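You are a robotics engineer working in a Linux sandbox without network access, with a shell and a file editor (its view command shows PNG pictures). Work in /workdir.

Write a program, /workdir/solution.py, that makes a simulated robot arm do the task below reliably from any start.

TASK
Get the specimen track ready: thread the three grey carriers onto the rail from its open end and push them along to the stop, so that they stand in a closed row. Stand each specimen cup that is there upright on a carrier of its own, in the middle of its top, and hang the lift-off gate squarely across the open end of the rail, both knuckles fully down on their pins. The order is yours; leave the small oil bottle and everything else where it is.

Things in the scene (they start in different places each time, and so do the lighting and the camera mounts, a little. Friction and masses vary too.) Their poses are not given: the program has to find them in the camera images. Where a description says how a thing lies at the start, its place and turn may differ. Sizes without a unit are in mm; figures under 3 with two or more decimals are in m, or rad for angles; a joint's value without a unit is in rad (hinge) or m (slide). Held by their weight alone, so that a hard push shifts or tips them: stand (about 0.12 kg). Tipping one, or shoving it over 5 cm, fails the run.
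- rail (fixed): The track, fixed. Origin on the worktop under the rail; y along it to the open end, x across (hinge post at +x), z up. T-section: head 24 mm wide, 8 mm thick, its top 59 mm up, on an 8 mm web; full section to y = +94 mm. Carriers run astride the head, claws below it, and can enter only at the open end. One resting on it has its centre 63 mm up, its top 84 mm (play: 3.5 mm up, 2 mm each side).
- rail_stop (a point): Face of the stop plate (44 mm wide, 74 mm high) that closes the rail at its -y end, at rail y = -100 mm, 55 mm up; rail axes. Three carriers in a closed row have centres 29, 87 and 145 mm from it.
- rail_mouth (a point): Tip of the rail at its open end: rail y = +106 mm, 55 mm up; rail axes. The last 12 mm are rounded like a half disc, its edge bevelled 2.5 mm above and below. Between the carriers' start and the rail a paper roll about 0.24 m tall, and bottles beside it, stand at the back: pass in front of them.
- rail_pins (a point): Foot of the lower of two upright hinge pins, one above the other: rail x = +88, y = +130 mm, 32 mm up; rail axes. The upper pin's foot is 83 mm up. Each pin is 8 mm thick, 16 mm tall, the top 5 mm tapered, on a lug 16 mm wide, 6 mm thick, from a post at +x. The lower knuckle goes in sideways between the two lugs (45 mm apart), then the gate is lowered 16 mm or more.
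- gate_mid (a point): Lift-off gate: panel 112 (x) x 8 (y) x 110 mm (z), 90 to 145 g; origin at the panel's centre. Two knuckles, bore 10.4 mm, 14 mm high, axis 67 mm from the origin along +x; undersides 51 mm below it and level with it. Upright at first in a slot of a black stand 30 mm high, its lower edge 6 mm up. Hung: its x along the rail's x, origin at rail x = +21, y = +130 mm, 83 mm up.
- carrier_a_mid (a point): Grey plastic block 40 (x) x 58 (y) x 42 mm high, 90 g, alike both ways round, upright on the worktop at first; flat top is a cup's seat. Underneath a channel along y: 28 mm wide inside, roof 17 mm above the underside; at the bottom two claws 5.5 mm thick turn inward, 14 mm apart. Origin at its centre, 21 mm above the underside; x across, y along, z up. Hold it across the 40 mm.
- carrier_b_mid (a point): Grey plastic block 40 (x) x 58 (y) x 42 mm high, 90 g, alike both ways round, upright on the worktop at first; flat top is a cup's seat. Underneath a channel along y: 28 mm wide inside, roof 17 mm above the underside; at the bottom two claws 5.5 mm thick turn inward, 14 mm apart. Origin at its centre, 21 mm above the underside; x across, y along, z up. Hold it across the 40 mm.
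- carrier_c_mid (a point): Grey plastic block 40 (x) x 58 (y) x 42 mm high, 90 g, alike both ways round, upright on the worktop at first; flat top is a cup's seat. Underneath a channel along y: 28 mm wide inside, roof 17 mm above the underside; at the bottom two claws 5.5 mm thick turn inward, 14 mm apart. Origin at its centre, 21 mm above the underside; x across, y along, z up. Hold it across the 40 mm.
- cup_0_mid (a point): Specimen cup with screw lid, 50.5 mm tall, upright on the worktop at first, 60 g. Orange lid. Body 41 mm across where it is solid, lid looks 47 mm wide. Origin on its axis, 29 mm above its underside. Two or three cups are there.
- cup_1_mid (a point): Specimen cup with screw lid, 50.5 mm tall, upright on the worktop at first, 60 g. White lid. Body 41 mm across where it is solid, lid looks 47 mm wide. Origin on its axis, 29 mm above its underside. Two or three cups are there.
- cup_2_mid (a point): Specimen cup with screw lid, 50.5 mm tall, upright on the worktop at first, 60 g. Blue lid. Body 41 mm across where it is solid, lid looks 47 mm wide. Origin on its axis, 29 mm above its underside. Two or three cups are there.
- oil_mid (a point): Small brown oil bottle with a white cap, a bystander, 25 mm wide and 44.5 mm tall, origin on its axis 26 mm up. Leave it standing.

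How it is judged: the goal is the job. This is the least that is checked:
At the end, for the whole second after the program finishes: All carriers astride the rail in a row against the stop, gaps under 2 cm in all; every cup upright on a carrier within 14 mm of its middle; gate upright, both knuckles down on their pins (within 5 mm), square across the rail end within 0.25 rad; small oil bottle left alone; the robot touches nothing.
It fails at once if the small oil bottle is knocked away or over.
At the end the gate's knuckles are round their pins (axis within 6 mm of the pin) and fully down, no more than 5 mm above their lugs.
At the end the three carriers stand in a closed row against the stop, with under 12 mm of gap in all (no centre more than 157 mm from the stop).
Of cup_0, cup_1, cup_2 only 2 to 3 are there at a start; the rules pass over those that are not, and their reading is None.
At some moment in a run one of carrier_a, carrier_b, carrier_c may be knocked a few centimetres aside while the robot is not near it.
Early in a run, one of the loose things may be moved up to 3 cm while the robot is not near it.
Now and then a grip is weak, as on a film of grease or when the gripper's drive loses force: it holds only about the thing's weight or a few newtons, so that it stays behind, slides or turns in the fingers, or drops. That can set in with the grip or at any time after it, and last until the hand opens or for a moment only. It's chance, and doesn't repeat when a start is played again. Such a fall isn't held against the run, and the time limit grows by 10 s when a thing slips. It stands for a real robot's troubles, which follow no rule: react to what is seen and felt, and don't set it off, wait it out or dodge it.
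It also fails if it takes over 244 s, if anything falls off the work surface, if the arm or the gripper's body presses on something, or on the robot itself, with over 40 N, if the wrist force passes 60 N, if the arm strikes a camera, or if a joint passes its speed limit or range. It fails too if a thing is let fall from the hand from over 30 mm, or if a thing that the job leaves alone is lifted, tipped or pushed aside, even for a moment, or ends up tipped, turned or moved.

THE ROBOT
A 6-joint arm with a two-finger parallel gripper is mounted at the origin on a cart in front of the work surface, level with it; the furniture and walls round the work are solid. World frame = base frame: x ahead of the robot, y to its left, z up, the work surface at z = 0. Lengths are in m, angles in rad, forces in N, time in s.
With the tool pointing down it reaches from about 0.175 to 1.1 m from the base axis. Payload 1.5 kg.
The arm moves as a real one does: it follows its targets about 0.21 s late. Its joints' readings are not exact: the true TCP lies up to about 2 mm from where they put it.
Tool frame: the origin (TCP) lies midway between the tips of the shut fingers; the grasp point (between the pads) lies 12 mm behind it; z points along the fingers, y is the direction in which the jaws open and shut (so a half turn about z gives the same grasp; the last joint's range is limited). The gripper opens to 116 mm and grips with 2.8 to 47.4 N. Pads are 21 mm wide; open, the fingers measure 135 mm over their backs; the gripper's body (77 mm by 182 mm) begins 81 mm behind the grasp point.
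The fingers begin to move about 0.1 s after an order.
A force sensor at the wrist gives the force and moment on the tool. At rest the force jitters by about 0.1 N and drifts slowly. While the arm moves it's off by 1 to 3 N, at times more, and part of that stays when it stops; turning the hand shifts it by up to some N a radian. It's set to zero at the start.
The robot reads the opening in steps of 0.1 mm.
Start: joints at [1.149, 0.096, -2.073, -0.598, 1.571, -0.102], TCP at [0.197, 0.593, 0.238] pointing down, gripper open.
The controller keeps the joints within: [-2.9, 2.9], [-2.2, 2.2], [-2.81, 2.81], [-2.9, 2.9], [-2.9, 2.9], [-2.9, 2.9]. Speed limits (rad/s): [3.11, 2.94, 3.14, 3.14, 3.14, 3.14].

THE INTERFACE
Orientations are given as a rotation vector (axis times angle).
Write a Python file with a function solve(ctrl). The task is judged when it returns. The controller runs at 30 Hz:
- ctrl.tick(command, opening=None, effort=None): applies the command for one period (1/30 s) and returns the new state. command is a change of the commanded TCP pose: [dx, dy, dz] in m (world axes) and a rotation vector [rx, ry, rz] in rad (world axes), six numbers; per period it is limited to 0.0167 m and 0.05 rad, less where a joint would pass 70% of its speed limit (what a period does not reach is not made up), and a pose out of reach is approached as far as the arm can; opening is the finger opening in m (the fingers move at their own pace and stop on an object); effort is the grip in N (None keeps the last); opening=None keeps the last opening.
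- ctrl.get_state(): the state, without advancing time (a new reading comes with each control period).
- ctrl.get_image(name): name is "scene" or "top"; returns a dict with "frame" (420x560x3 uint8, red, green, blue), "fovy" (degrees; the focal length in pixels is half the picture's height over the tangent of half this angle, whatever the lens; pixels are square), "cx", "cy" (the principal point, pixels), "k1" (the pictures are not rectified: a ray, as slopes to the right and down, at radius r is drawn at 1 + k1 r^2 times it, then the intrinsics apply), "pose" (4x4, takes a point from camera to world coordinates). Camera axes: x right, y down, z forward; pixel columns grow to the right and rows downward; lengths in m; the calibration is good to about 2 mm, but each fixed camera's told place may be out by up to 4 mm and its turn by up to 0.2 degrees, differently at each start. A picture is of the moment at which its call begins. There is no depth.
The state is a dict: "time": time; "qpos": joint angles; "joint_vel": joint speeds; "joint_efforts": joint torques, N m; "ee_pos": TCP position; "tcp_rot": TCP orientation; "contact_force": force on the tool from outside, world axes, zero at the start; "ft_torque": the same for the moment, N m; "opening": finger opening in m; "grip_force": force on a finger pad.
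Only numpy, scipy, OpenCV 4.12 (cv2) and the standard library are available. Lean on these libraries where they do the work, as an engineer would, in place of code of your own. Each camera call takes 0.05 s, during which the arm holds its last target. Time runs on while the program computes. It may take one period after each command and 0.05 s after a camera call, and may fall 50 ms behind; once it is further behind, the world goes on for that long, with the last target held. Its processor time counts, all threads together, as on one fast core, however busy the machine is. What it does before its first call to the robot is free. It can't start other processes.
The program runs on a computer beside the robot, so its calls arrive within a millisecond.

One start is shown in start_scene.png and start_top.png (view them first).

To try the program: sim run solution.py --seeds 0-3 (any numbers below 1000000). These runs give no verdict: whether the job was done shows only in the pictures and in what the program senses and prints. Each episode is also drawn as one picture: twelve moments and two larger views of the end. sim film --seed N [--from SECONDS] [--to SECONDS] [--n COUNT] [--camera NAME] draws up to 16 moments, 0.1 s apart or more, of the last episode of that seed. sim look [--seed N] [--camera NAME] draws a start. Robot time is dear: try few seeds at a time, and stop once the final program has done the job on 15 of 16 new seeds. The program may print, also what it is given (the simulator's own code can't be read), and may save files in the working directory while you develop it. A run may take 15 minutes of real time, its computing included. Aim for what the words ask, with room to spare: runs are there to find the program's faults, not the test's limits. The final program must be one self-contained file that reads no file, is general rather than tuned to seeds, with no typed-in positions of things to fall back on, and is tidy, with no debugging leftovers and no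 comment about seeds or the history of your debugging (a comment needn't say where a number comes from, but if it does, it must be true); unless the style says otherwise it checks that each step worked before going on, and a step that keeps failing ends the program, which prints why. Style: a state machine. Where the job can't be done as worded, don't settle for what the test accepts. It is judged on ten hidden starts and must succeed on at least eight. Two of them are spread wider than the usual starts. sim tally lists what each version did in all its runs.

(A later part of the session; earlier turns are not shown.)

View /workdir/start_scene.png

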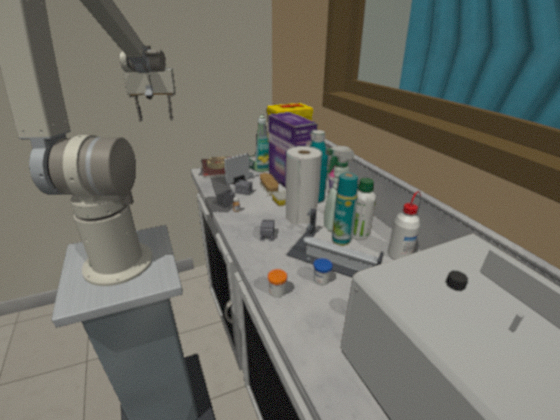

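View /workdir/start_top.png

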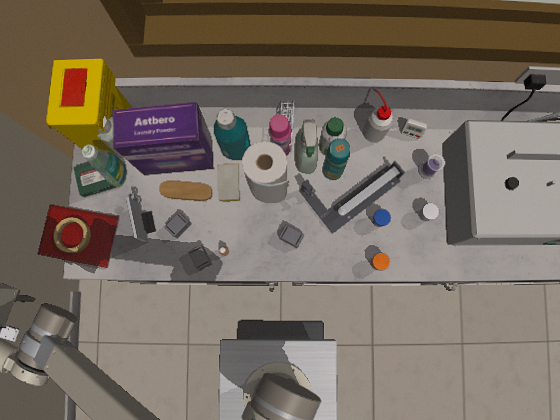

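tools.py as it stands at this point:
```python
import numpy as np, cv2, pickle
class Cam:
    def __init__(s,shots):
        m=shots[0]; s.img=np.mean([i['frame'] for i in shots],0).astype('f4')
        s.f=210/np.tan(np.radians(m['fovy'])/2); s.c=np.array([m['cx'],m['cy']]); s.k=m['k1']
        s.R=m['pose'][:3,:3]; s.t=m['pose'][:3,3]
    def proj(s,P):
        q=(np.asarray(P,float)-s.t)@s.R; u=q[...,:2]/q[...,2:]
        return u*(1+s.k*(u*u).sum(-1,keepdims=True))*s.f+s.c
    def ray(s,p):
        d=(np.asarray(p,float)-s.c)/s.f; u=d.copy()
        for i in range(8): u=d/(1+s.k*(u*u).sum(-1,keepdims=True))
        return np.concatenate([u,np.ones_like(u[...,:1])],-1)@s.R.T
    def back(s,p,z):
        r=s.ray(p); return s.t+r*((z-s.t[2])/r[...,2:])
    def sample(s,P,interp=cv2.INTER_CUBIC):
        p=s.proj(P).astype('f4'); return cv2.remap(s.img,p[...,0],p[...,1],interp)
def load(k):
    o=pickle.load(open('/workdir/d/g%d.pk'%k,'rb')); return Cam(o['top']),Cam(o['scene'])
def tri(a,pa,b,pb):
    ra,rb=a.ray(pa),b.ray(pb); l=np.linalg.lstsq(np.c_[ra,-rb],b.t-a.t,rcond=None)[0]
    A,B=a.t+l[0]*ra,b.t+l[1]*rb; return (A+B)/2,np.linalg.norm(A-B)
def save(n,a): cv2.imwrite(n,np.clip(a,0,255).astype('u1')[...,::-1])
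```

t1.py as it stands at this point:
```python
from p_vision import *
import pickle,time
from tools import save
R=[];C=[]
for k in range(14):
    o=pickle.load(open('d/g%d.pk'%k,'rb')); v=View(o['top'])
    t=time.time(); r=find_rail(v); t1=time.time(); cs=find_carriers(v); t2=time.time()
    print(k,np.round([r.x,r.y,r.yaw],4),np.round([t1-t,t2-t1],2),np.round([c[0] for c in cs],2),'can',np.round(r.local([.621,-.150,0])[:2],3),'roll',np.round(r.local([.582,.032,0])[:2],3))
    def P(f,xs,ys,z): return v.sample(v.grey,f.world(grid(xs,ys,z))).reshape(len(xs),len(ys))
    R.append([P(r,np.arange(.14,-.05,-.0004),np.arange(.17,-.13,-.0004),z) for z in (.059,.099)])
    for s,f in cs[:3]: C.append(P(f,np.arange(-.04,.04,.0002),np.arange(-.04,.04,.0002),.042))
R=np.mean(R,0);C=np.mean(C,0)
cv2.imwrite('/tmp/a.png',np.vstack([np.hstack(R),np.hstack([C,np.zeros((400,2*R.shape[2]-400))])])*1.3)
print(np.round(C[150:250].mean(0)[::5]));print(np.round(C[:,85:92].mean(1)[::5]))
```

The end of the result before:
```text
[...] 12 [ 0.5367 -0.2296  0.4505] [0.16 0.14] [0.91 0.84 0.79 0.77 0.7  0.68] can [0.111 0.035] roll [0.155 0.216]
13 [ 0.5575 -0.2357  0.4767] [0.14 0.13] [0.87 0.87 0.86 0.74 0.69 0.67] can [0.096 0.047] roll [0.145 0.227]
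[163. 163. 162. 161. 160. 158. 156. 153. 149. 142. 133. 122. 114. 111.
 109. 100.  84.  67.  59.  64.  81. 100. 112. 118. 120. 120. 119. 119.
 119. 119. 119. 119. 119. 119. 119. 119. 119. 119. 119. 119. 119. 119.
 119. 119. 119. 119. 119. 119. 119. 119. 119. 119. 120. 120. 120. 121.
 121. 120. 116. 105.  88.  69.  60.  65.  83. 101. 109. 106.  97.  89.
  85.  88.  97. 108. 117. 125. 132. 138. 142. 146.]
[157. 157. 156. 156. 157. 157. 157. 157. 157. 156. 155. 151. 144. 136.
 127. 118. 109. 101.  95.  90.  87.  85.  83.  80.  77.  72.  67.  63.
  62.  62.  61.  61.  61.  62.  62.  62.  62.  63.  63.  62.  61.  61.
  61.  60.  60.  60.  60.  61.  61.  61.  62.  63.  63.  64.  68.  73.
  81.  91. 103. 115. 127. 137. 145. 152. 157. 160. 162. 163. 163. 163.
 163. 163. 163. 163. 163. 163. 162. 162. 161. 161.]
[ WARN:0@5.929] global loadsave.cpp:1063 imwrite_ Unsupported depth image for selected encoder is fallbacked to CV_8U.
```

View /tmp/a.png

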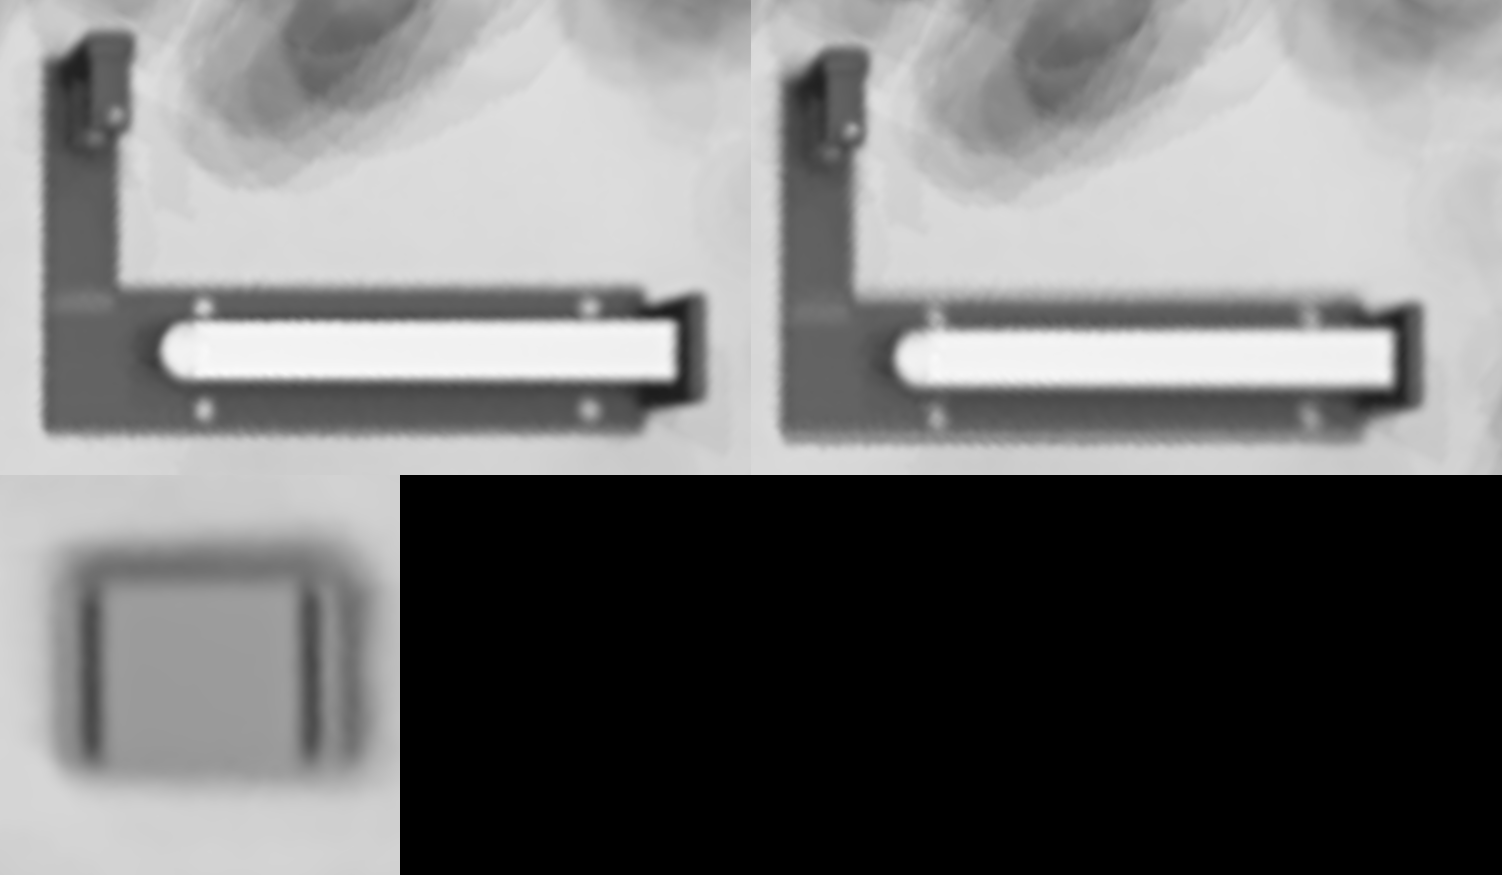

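```bash
cd /workdir; cat > e1_body.py <<'E'
import pickle
def rot(p): return Rotation.from_euler('ZY',[p[3],-p[4]])*Rotation.from_rotvec([math.pi,0,0])
def solve(ctrl):
    L=[];I={}
    s=ctrl.get_state(); R=Rotation.from_rotvec(s['tcp_rot']); m=R.as_matrix()
    cur=np.r_[s['ee_pos'],math.atan2(m[1,0],m[0,0]),0]; 
    def tick(p,o=None,e=None,tag=0):
        nonlocal cur,R
        Rn=rot(p); s=ctrl.tick(np.r_[p[:3]-cur[:3],(Rn*R.inv()).as_rotvec()],o,e); cur=p.copy();R=Rn
        L.append(np.r_[s['time'],cur,s['ee_pos'],s['contact_force'],s['ft_torque'],s['opening'],s['grip_force'],s['qpos'],(Rotation.from_rotvec(s['tcp_rot'])*Rn.inv()).as_rotvec(),tag]); return s
    def move(p,o=None,v=.25,w=15,tag=0):
        p=np.array(p,float);a=cur.copy();n=int(30*1.5*max(np.linalg.norm(p[:3]-a[:3])/v,abs(p[3]-a[3])/1.2,.2))
        for i in range(1,n+1): t=i/n; tick(a+(p-a)*(3*t*t-2*t**3),o,tag=tag)
        for i in range(w): s=tick(p,tag=tag)
        return s
    def shot(n): I[n]=({c:[ctrl.get_image(c) for i in range(4)] for c in ('top','scene')},ctrl.get_state())
    r=find_rail(View([ctrl.get_image('top')]))
    move([.4,.2,.3,0,0],v=.4,w=0)
    move([.33,-.45,.3,-.52,0],v=.4);shot(0)
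    move([.33,-.45,.3,1.05,0],0.0,w=30);shot(1)
    def P(x,y,z): return np.r_[r.world([x,y,z]),r.yaw,0]
    move(P(-.035,.03,.25),w=0)
    move(P(-.035,.03,.05),tag=1)
    def probe(d,v,tag,F=4):
        d=np.r_[r.axes@d,0,0]; f0=ctrl.get_state()['contact_force']
        for i in range(400):
            s=tick(cur+d*v/30,tag=tag)
            if -(s['contact_force']-f0)@d[:3]>F: break
        for i in range(20): s=tick(cur,tag=tag+.5)
        print(tag,r.local(s['ee_pos']),r.local(cur[:3]),s['contact_force']-f0)
    probe(np.array([1,0,0]),.008,2)
    move(P(-.035,.03,.05),tag=3);move(P(-.035,.03,.07),w=0);move(P(0,.03,.07))
    probe(np.array([0,0,-1]),.008,4)
    move(P(0,.03,.07),w=0);move(P(.035,.03,.07),w=0);move(P(.035,.03,.05))
    probe(np.array([-1,0,0]),.008,5)
    move(P(.035,.03,.05),w=0);move(P(.035,.03,.07),w=0);move(P(0,.03,.07),w=0);move(P(0,.13,.07),w=0);move(P(0,.13,.05))
    probe(np.array([0,-1,0]),.008,6)
    move(P(0,.13,.05),w=0);move(P(0,.13,.2))
    pickle.dump((np.array(L),I,(r.x,r.y,r.yaw)),open('/workdir/e1.pk','wb'))
E
cat p_vision.py e1_body.py > e1.py; sim run e1.py --seeds 9
```

```text
seed 9: stopped at 1.85 s: the program stopped with an error, or used up its computing time (1.85 s, 0.13 s of it while the program computed)
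  peaks (forces smoothed over 0.04 s; joint_speed as a share of its limit): {'wrist_N': 0.77, 'joint_speed': 0.25}
  printed:
    Traceback (most recent call last):
      File "/workdir/e1.py", line 186, in solve
        move([.4,.2,.3,0,0],v=.4,w=0)
        ~~~~^^^^^^^^^^^^^^^^^^^^^^^^^
      File "/workdir/e1.py", line 183, in move
        return s
               ^
    UnboundLocalError: cannot access local variable 's' where it is not associated with a value
seed 9 drawn, picture: /workdir/pics/film_15_9.png
1 run
```

```bash
cd /workdir; sed -i 's/^        return s$/        return None/' e1_body.py; cat p_vision.py e1_body.py > e1.py; sim run e1.py --seeds 9; python3 -c "
from tools import *
np.set_printoptions(suppress=True,precision=2,linewidth=200)
L,I,r=pickle.load(open('e1.pk','rb'))
c,s=np.cos(r[2]),np.sin(r[2]);A=np.array([[c,-s,0],[s,c,0],[0,0,1]]);o=np.r_[r[:2],0]
for tag in (1,2,2.5,3,4,4.5):
  print(tag)
  for l in L[L[:,-1]==tag][-40 if tag in(1,2,3) else -20::2]: print('%.2f'%l[0],(l[1:4]-o)@A*1e3,(l[6:9]-o)@A*1e3,l[9:12]@A,l[12:15],l[-4:-1]*57)
ims=[]
for k in (0,1):
  row=[]
  for n in ('scene','top'):
    c=Cam(I[k][0][n]);p=I[k][1]['ee_pos'];q=c.proj(p+[0,0,.1]).astype(int);h=110 if n=='scene' else 70
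    a=cv2.getRectSubPix(c.img,(2*h,2*h),tuple(map(float,q)));f=880/(2*h);a=cv2.resize(a,None,fx=f,fy=f,interpolation=cv2.INTER_CUBIC)
    from scipy.spatial.transform import Rotation as Ro
    R=Ro.from_rotvec(I[k][1]['tcp_rot']).as_matrix()
    for x in(-.0385,.0385):
      for y in(-.091,.091):
        for z in (-.093,-.113,-.133,-.153,-.173): cv2.circle(a,tuple(((c.proj(p+R@[x,y,z])-q+h)*f).astype(int)),2,(255,0,0),-1)
    cv2.circle(a,tuple(((c.proj(p)-q+h)*f).astype(int)),2,(0,255,0),-1)
    row.append(a[:880,:880])
  ims.append(np.hstack(row))
save('/tmp/a.png',np.vstack(ims)*1.2)
"
```

View /tmp/a.png

```text
seed 9: ran (30.37 s, 0.15 s of it while the program computed)
  peaks (forces smoothed over 0.04 s; joint_speed as a share of its limit): {'wrist_N': 50.78, 'joint_speed': 0.38}
  printed:
    2 [-0.02824673  0.03122741  0.05016869] [-0.02646667  0.03        0.05      ] [-11.75209267  -1.75763109   6.49690556]
    4 [0.00075639 0.0294136  0.05795903] [2.17733484e-17 3.00000000e-02 5.50666667e-02] [-26.86620349  16.00238628  40.11445798]
    5 [0.01657587 0.03029525 0.0509302 ] [0.0142 0.03   0.05  ] [10.63608641  2.86933846 -9.20968707]
    6 [0.0004343  0.11681791 0.05028159] [-1.16662589e-15  1.14800000e-01  5.00000000e-02] [-8.77384674  8.97748746 12.63655551]
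seed 9 drawn, picture: /workdir/pics/film_16_9.png
1 run
1
10.37 [-35.    30.   198.15] [-35.54  28.46 233.7 ] [-1.64 -0.79  0.05] [ 0.02 -0.02  0.04] [-0.06 -0.23  0.01]
10.43 [-35.    30.   182.78] [-35.28  28.7  223.13] [-2.32 -0.87  0.31] [ 0.02 -0.01  0.04] [-0.03 -0.19 -0.03]
10.50 [-35.   30.  166.6] [-35.1   28.64 211.04] [-2.4  -0.51 -0.07] [ 0.01 -0.01  0.03] [-0.02 -0.18 -0.05]
10.57 [-35.  30. 150.] [-34.99  28.5  197.49] [-1.88  0.07  0.1 ] [ 0.01 -0.02  0.04] [-0.02 -0.17 -0.07]
10.63 [-35.   30.  133.4] [-34.93  28.43 182.69] [-2.03 -1.14 -0.79] [ 0.01 -0.02  0.04] [-0.01 -0.16 -0.07]
10.70 [-35.    30.   117.22] [-34.91  28.45 167.  ] [-2.25 -0.51 -0.9 ] [ 0.02 -0.02  0.04] [ 0.01 -0.13 -0.08]
10.77 [-35.    30.   101.85] [-34.94  28.54 150.87] [-2.79 -0.92  0.45] [ 0.02 -0.    0.03] [ 0.03 -0.1  -0.08]
10.83 [-35.    30.    87.72] [-34.99  28.69 134.73] [-1.77 -1.08 -0.07] [ 0.   -0.02  0.03] [ 0.06 -0.07 -0.09]
10.90 [-35.    30.    75.24] [-35.07  28.92 118.96] [-1.57 -1.93 -0.05] [ 0.01 -0.01  0.04] [ 0.09 -0.03 -0.09]
10.97 [-35.    30.    64.81] [-35.16  29.2  104.01] [-2.04 -0.91  0.41] [ 0.   -0.02  0.05] [ 0.12  0.01 -0.09]
11.03 [-35.    30.    56.86] [-35.27  29.55  90.26] [-1.98 -0.51 -0.91] [ 0.   -0.02  0.04] [ 0.15  0.06 -0.09]
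11.10 [-35.    30.    51.78] [-35.4   29.95  78.12] [-1.49  0.07  0.28] [ 0.01 -0.02  0.03] [ 0.18  0.1  -0.09]
11.17 [-35.  30.  50.] [-35.55  30.38  67.99] [-2.2  -0.71 -0.08] [ 0.01 -0.02  0.05] [ 0.21  0.15 -0.09]
11.23 [-35.  30.  50.] [-35.68  30.79  60.33] [-1.86 -1.01 -1.07] [ 0.02 -0.01  0.03] [ 0.24  0.19 -0.09]
11.30 [-35.  30.  50.] [-35.71  30.88  55.59] [-2.09 -0.8  -0.56] [ 0.01 -0.01  0.04] [ 0.23  0.18 -0.09]
11.37 [-35.  30.  50.] [-35.59  30.54  53.4 ] [-2.24 -1.03 -0.43] [ 0.   -0.    0.04] [ 0.17  0.09 -0.09]
11.43 [-35.  30.  50.] [-35.15  30.11  52.69] [-2.17 -0.63 -0.27] [ 0.02 -0.02  0.04] [ 0.1  -0.01 -0.06]
11.50 [-35.  30.  50.] [-34.72  29.81  52.52] [-2.29 -0.9   0.04] [ 0.   -0.03  0.04] [ 0.04 -0.1  -0.03]
11.57 [-35.  30.  50.] [-34.47  29.67  52.39] [-2.34 -0.72 -0.36] [ 0.01 -0.01  0.05] [ 0.   -0.15 -0.01]
11.63 [-35.  30.  50.] [-34.34  29.63  52.2 ] [-2.31 -0.88 -0.34] [ 0.02 -0.02  0.04] [-0.01 -0.16  0.  ]
2
11.70 [-34.73  30.    50.  ] [-34.31  29.66  51.94] [-2.23 -0.91 -0.31] [ 0.01 -0.01  0.03] [-0.01 -0.16  0.01]
11.77 [-34.2  30.   50. ] [-34.29  29.74  51.68] [-2.25 -0.85 -0.28] [ 0.01 -0.02  0.04] [ 0.   -0.15  0.  ]
11.83 [-33.67  30.    50.  ] [-34.18  29.89  51.4 ] [-2.07 -0.79 -0.05] [ 0.   -0.02  0.04] [ 0.02 -0.13 -0.  ]
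11.90 [-33.13  30.    50.  ] [-33.96  30.13  51.13] [-2.42 -0.8  -0.25] [ 0.01 -0.02  0.04] [ 0.03 -0.1  -0.  ]
11.97 [-32.6  30.   50. ] [-33.64  30.39  50.88] [-2.35 -1.12 -0.18] [ 0.01 -0.02  0.05] [ 0.05 -0.08 -0.  ]
12.03 [-32.07  30.    50.  ] [-33.26  30.69  50.64] [-2.44 -1.02 -0.19] [ 0.   -0.02  0.05] [ 0.06 -0.06 -0.  ]
12.10 [-31.53  30.    50.  ] [-32.86  30.97  50.44] [-2.28 -0.86 -0.15] [ 0.01 -0.03  0.05] [ 0.07 -0.04  0.  ]
12.17 [-31.  30.  50.] [-32.44  31.27  50.24] [-2.31 -0.81 -0.51] [ 0.01 -0.01  0.04] [ 0.09 -0.03  0.  ]
12.23 [-30.47  30.    50.  ] [-32.01  31.56  50.06] [-2.17 -1.1  -0.33] [ 0.01 -0.03  0.03] [ 0.1  -0.01  0.  ]
12.30 [-29.93  30.    50.  ] [-31.59  31.85  49.88] [-2.   -0.88 -0.13] [-0.   -0.02  0.04] [0.11 0.   0.  ]
12.37 [-29.4  30.   50. ] [-31.16  32.13  49.71] [-1.91 -0.94  0.04] [ 0.01 -0.01  0.03] [0.12 0.02 0.  ]
12.43 [-28.87  30.    50.  ] [-30.74  32.42  49.54] [-2.11 -0.74 -0.09] [ 0.01 -0.02  0.05] [0.13 0.03 0.  ]
12.50 [-28.33  30.    50.  ] [-30.31  32.7   49.38] [-2.16 -0.87 -0.16] [ 0.01 -0.02  0.04] [0.14 0.05 0.  ]
12.57 [-27.8  30.   50. ] [-29.82  32.81  49.31] [-2.28 -0.83  0.04] [ 0.01 -0.01  0.05] [0.14 0.05 0.  ]
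12.63 [-27.27  30.    50.  ] [-29.07  32.16  49.7 ] [-2.04 -0.85 -0.41] [ 0.01 -0.01  0.04] [ 0.1 -0.   0. ]
12.70 [-26.73  30.    50.  ] [-28.3   31.28  50.22] [-4.56  0.7  -0.47] [0.05 0.69 0.08] [ 0.05 -0.06  0.  ]
2.5
12.77 [-26.47  30.    50.  ] [-28.26  31.22  50.16] [-9.08  3.5   5.09] [-0.    1.71  0.13] [-0.01 -0.01  0.  ]
12.83 [-26.47  30.    50.  ] [-28.27  31.22  50.15] [-10.54   3.21   6.18] [-0.23  1.86  0.12] [-0.06  0.02 -0.02]
12.90 [-26.47  30.    50.  ] [-28.25  31.22  50.16] [-12.05   5.57   6.58] [-0.06  2.45  0.15] [-0.08  0.04 -0.03]
12.97 [-26.47  30.    50.  ] [-28.25  31.22  50.16] [-12.38   5.     6.25] [-0.17  2.46  0.14] [-0.1   0.05 -0.05]
13.03 [-26.47  30.    50.  ] [-28.25  31.22  50.17] [-12.47   4.98   6.1 ] [-0.22  2.47  0.15] [-0.11  0.06 -0.05]
13.10 [-26.47  30.    50.  ] [-28.25  31.22  50.17] [-12.59   4.96   6.12] [-0.24  2.47  0.15] [-0.12  0.06 -0.06]
13.17 [-26.47  30.    50.  ] [-28.25  31.22  50.17] [-12.7    4.68   6.27] [-0.24  2.47  0.15] [-0.12  0.06 -0.06]
13.23 [-26.47  30.    50.  ] [-28.25  31.22  50.17] [-12.74   4.79   6.23] [-0.25  2.48  0.14] [-0.12  0.06 -0.07]
13.30 [-26.47  30.    50.  ] [-28.25  31.22  50.17] [-12.75   4.8    6.27] [-0.27  2.48  0.14] [-0.12  0.06 -0.07]
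13.37 [-26.47  30.    50.  ] [-28.25  31.22  50.17] [-12.84   4.86   6.3 ] [-0.27  2.49  0.15] [-0.12  0.06 -0.07]
3
13.43 [-26.76  30.    50.  ] [-28.25  31.22  50.17] [-12.77   4.8    6.25] [-0.26  2.49  0.15] [-0.12  0.06 -0.07]
13.50 [-28.68  30.    50.  ] [-28.25  31.22  50.17] [-12.76   4.54   6.13] [-0.27  2.47  0.15] [-0.12  0.06 -0.07]
13.57 [-31.44  30.    50.  ] [-28.25  31.22  50.17] [-12.71   4.72   6.23] [-0.27  2.48  0.14] [-0.12  0.06 -0.07]
13.63 [-33.92  30.    50.  ] [-28.25  31.22  50.17] [-12.8    4.54   6.19] [-0.28  2.46  0.14] [-0.12  0.06 -0.06]
13.70 [-35.  30.  50.] [-28.27  31.19  50.17] [-10.02   4.15   4.46] [-0.08  1.97  0.11] [-0.11  0.05  0.1 ]
13.77 [-35.  30.  50.] [-28.34  30.94  50.25] [-2.43 -0.95 -0.37] [0.02 0.05 0.05] [-0.03 -0.02  0.18]
13.83 [-35.  30.  50.] [-29.01  30.58  50.26] [-1.85 -1.05 -0.  ] [ 0.02 -0.03  0.04] [ 0.01 -0.05  0.25]
13.90 [-35.  30.  50.] [-30.08  30.06  50.25] [-2.21 -1.14 -0.32] [ 0.01 -0.02  0.03] [ 0.02 -0.05  0.23]
13.97 [-35.  30.  50.] [-31.16  29.55  50.24] [-2.   -1.09 -0.15] [ 0.01 -0.01  0.04] [ 0.02 -0.06  0.18]
14.03 [-35.  30.  50.] [-32.06  29.12  50.25] [-1.86 -0.79 -0.22] [ 0.01 -0.01  0.03] [ 0.03 -0.06  0.12]
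14.10 [-35.  30.  50.] [-32.73  28.8   50.29] [-2.03 -0.56 -0.18] [ 0.01 -0.02  0.04] [ 0.03 -0.07  0.08]
14.17 [-35.  30.  50.] [-33.3   28.87  50.45] [-2.23 -0.93 -0.44] [ 0.01 -0.02  0.03] [ 0.03 -0.07  0.04]
4
16.53 [ 0.   30.   60.13] [ 0.6  29.82 62.78] [-2.27 -0.7  -0.16] [ 0.   -0.02  0.04] [ 0.03 -0.1   0.  ]
16.60 [ 0.  30.  59.6] [ 0.61 29.77 62.28] [-2.08 -0.84 -0.21] [ 0.02 -0.01  0.04] [ 0.03 -0.11 -0.  ]
16.67 [ 0.   30.   59.07] [ 0.63 29.73 61.77] [-2.27 -0.83 -0.15] [ 0.02 -0.01  0.05] [ 0.02 -0.11  0.  ]
16.73 [ 0.   30.   58.53] [ 0.64 29.7  61.26] [-2.35 -0.66 -0.14] [ 0.02 -0.02  0.04] [ 0.02 -0.12 -0.  ]
16.80 [ 0. 30. 58.] [ 0.66 29.66 60.76] [-2.33 -0.86  0.04] [ 0.02 -0.02  0.05] [ 0.02 -0.12 -0.  ]
16.87 [ 0.   30.   57.47] [ 0.67 29.63 60.24] [-2.19 -0.94 -0.11] [ 0.   -0.02  0.04] [ 0.02 -0.12 -0.  ]
16.93 [ 0.   30.   56.93] [ 0.68 29.61 59.72] [-2.18 -1.16 -0.22] [ 0.01 -0.01  0.04] [ 0.02 -0.13  0.  ]
17.00 [ 0.  30.  56.4] [ 0.69 29.57 59.21] [-2.42 -0.95 -0.26] [ 0.02 -0.01  0.04] [ 0.01 -0.13 -0.  ]
17.07 [ 0.   30.   55.87] [ 0.7  29.55 58.69] [-2.38 -0.85 -0.13] [ 0.01 -0.02  0.05] [ 0.01 -0.13 -0.  ]
17.13 [ 0.   30.   55.33] [ 0.71 29.52 58.18] [-2.18 -1.12  0.06] [ 0.01 -0.01  0.04] [ 0.01 -0.13 -0.  ]
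4.5
17.20 [ 0.   30.   55.07] [ 0.74 29.45 57.99] [-10.06  18.07  28.08] [2.33 3.94 0.01] [-0.01 -0.16 -0.  ]
17.27 [ 0.   30.   55.07] [ 0.75 29.44 57.99] [-10.8   19.54  28.58] [2.52 4.21 0.01] [-0.01 -0.16  0.  ]
17.33 [ 0.   30.   55.07] [ 0.74 29.44 57.98] [-10.97  20.24  28.29] [2.6  4.36 0.  ] [-0.01 -0.16 -0.  ]
17.40 [ 0.   30.   55.07] [ 0.75 29.42 57.96] [-13.58  26.68  38.06] [ 3.38  5.69 -0.01] [-0.02 -0.17 -0.  ]
17.47 [ 0.   30.   55.07] [ 0.75 29.42 57.96] [-14.18  27.85  39.77] [ 3.55  5.98 -0.02] [-0.02 -0.17 -0.  ]
17.53 [ 0.   30.   55.07] [ 0.76 29.41 57.96] [-14.17  27.95  39.62] [ 3.55  5.98 -0.02] [-0.02 -0.17 -0.  ]
17.60 [ 0.   30.   55.07] [ 0.76 29.42 57.95] [-14.33  28.14  39.9 ] [ 3.55  5.99 -0.01] [-0.02 -0.17  0.  ]
17.67 [ 0.   30.   55.07] [ 0.76 29.42 57.95] [-14.32  28.13  39.89] [ 3.56  5.98 -0.02] [-0.02 -0.17  0.  ]
17.73 [ 0.   30.   55.07] [ 0.76 29.41 57.96] [-14.2   28.08  39.8 ] [ 3.56  5.99 -0.03] [-0.02 -0.17 -0.  ]
17.80 [ 0.   30.   55.07] [ 0.75 29.42 57.95] [-14.13  28.07  39.71] [ 3.55  5.98 -0.01] [-0.02 -0.17 -0.  ]
```

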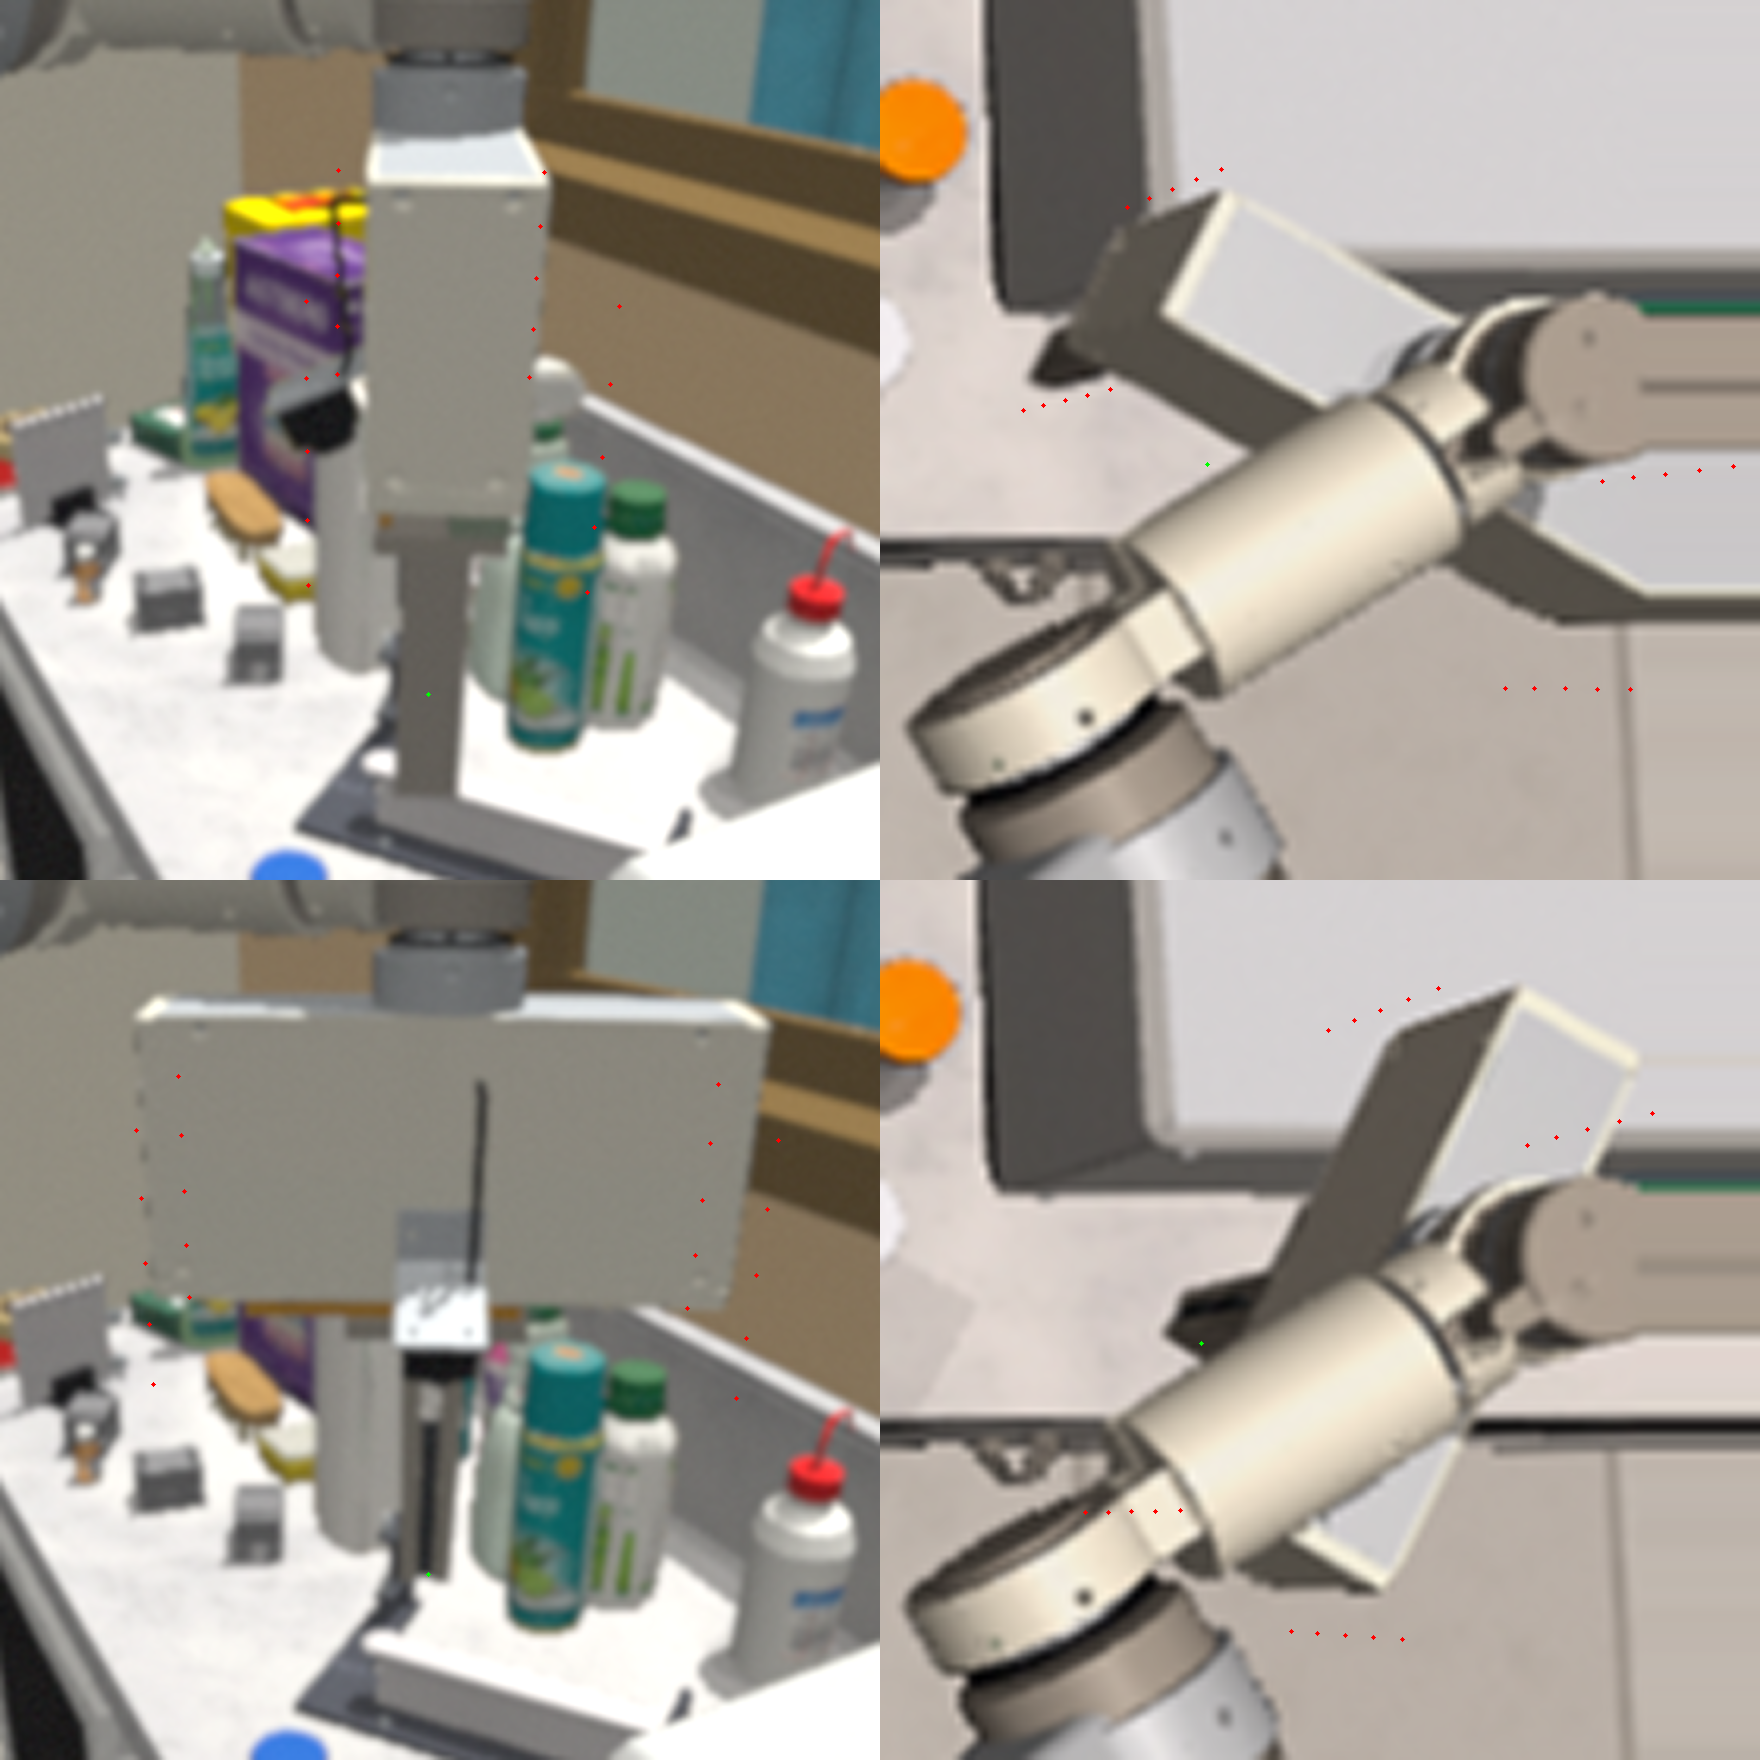

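```bash
cd /workdir; cat > kin.py <<'E'
import numpy as np,pickle
from scipy.spatial.transform import Rotation as Ro
from scipy.optimize import least_squares
def rot(p): return Ro.from_euler('ZY',[p[3],-p[4]])*Ro.from_rotvec([np.pi,0,0])
def Ry(a): return Ro.from_rotvec([0,a,0]).as_matrix()
def Rz(a): return Ro.from_rotvec([0,0,a]).as_matrix()
def fk(q,g):
    R=Rz(q[0]);p=R@[g[0],g[1],g[2]]
    R=R@Ry(q[1]);p=p+R@[g[3],0,g[4]]
    R=R@Ry(-q[2]);p=p+R@[g[5],0,g[6]]
    R=R@Ry(q[3]);p=p+R@[0,0,g[7]]
    R=R@Rz(q[4]-np.pi/2);R=R@Ry(np.pi/2)@Rz(q[5])@Rz(np.pi);p=p+R@[0,0,g[8]]
    return p,R
if __name__=='__main__':
    np.set_printoptions(suppress=True,precision=4,linewidth=200)
    L,I,r=pickle.load(open('e1.pk','rb'))
    S=L[::8]
    f=least_squares(lambda g:np.concatenate([fk(l[17:23],g)[0]-l[6:9] for l in S]),[0,.06,.2,0,.5,0,.5,.1,.25]);g=f.x
    print(g,abs(f.fun).max())
    l=L[300];print(fk(l[17:23],g)[1],(Ro.from_rotvec(l[-4:-1])*rot(l[1:6])).as_matrix())
    Q=[]
    for l in L:
        Rc=rot(l[1:6]).as_matrix()
        def e(q): p,R=fk(q,g); return np.r_[p-l[1:4],Ro.from_matrix(R@Rc.T).as_rotvec()]
        Q.append(least_squares(e,l[17:23],method='lm').x)
    Q=np.array(Q);pickle.dump((Q,g),open('q.pk','wb'))
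    import cv2
    im=np.full((1500,1800,3),255,'u1');i0=330
    for j in range(5):
        t=((L[i0:,0]-L[i0,0])/(L[-1,0]-L[i0,0])*1800)
        qd=np.interp(L[:,0]-.21,L[:,0],Q[:,j])
        y0=150+300*j;cv2.line(im,(0,y0),(1800,y0),(200,200,200))
        for m in (-5,5):cv2.line(im,(0,y0+m*20),(1800,y0+m*20),(230,230,230))
        for v,c in(((qd-L[:,17+j])*2e4,(0,0,255)),(np.gradient(qd)*30*2e3,(255,0,0)),(np.gradient(L[:,17+j])*30*2e3,(0,160,0))):
            cv2.polylines(im,[np.c_[t,y0-np.clip(v[i0:],-145,145)].astype('i4')],False,c,1,cv2.LINE_AA)
    cv2.imwrite('/tmp/a.png',im)
E
python3 kin.py
```

View /tmp/a.png

```text
[ 0.      0.0639  0.287  -0.      0.4728 -0.      0.4937  0.1685  0.2413] 6.23375240316193e-11
[[ 0.8083  0.5888 -0.001 ]
 [ 0.5888 -0.8083  0.0026]
 [ 0.0007 -0.0027 -1.    ]] [[ 0.8083  0.5888 -0.001 ]
 [ 0.5888 -0.8083  0.0026]
 [ 0.0007 -0.0027 -1.    ]]
```

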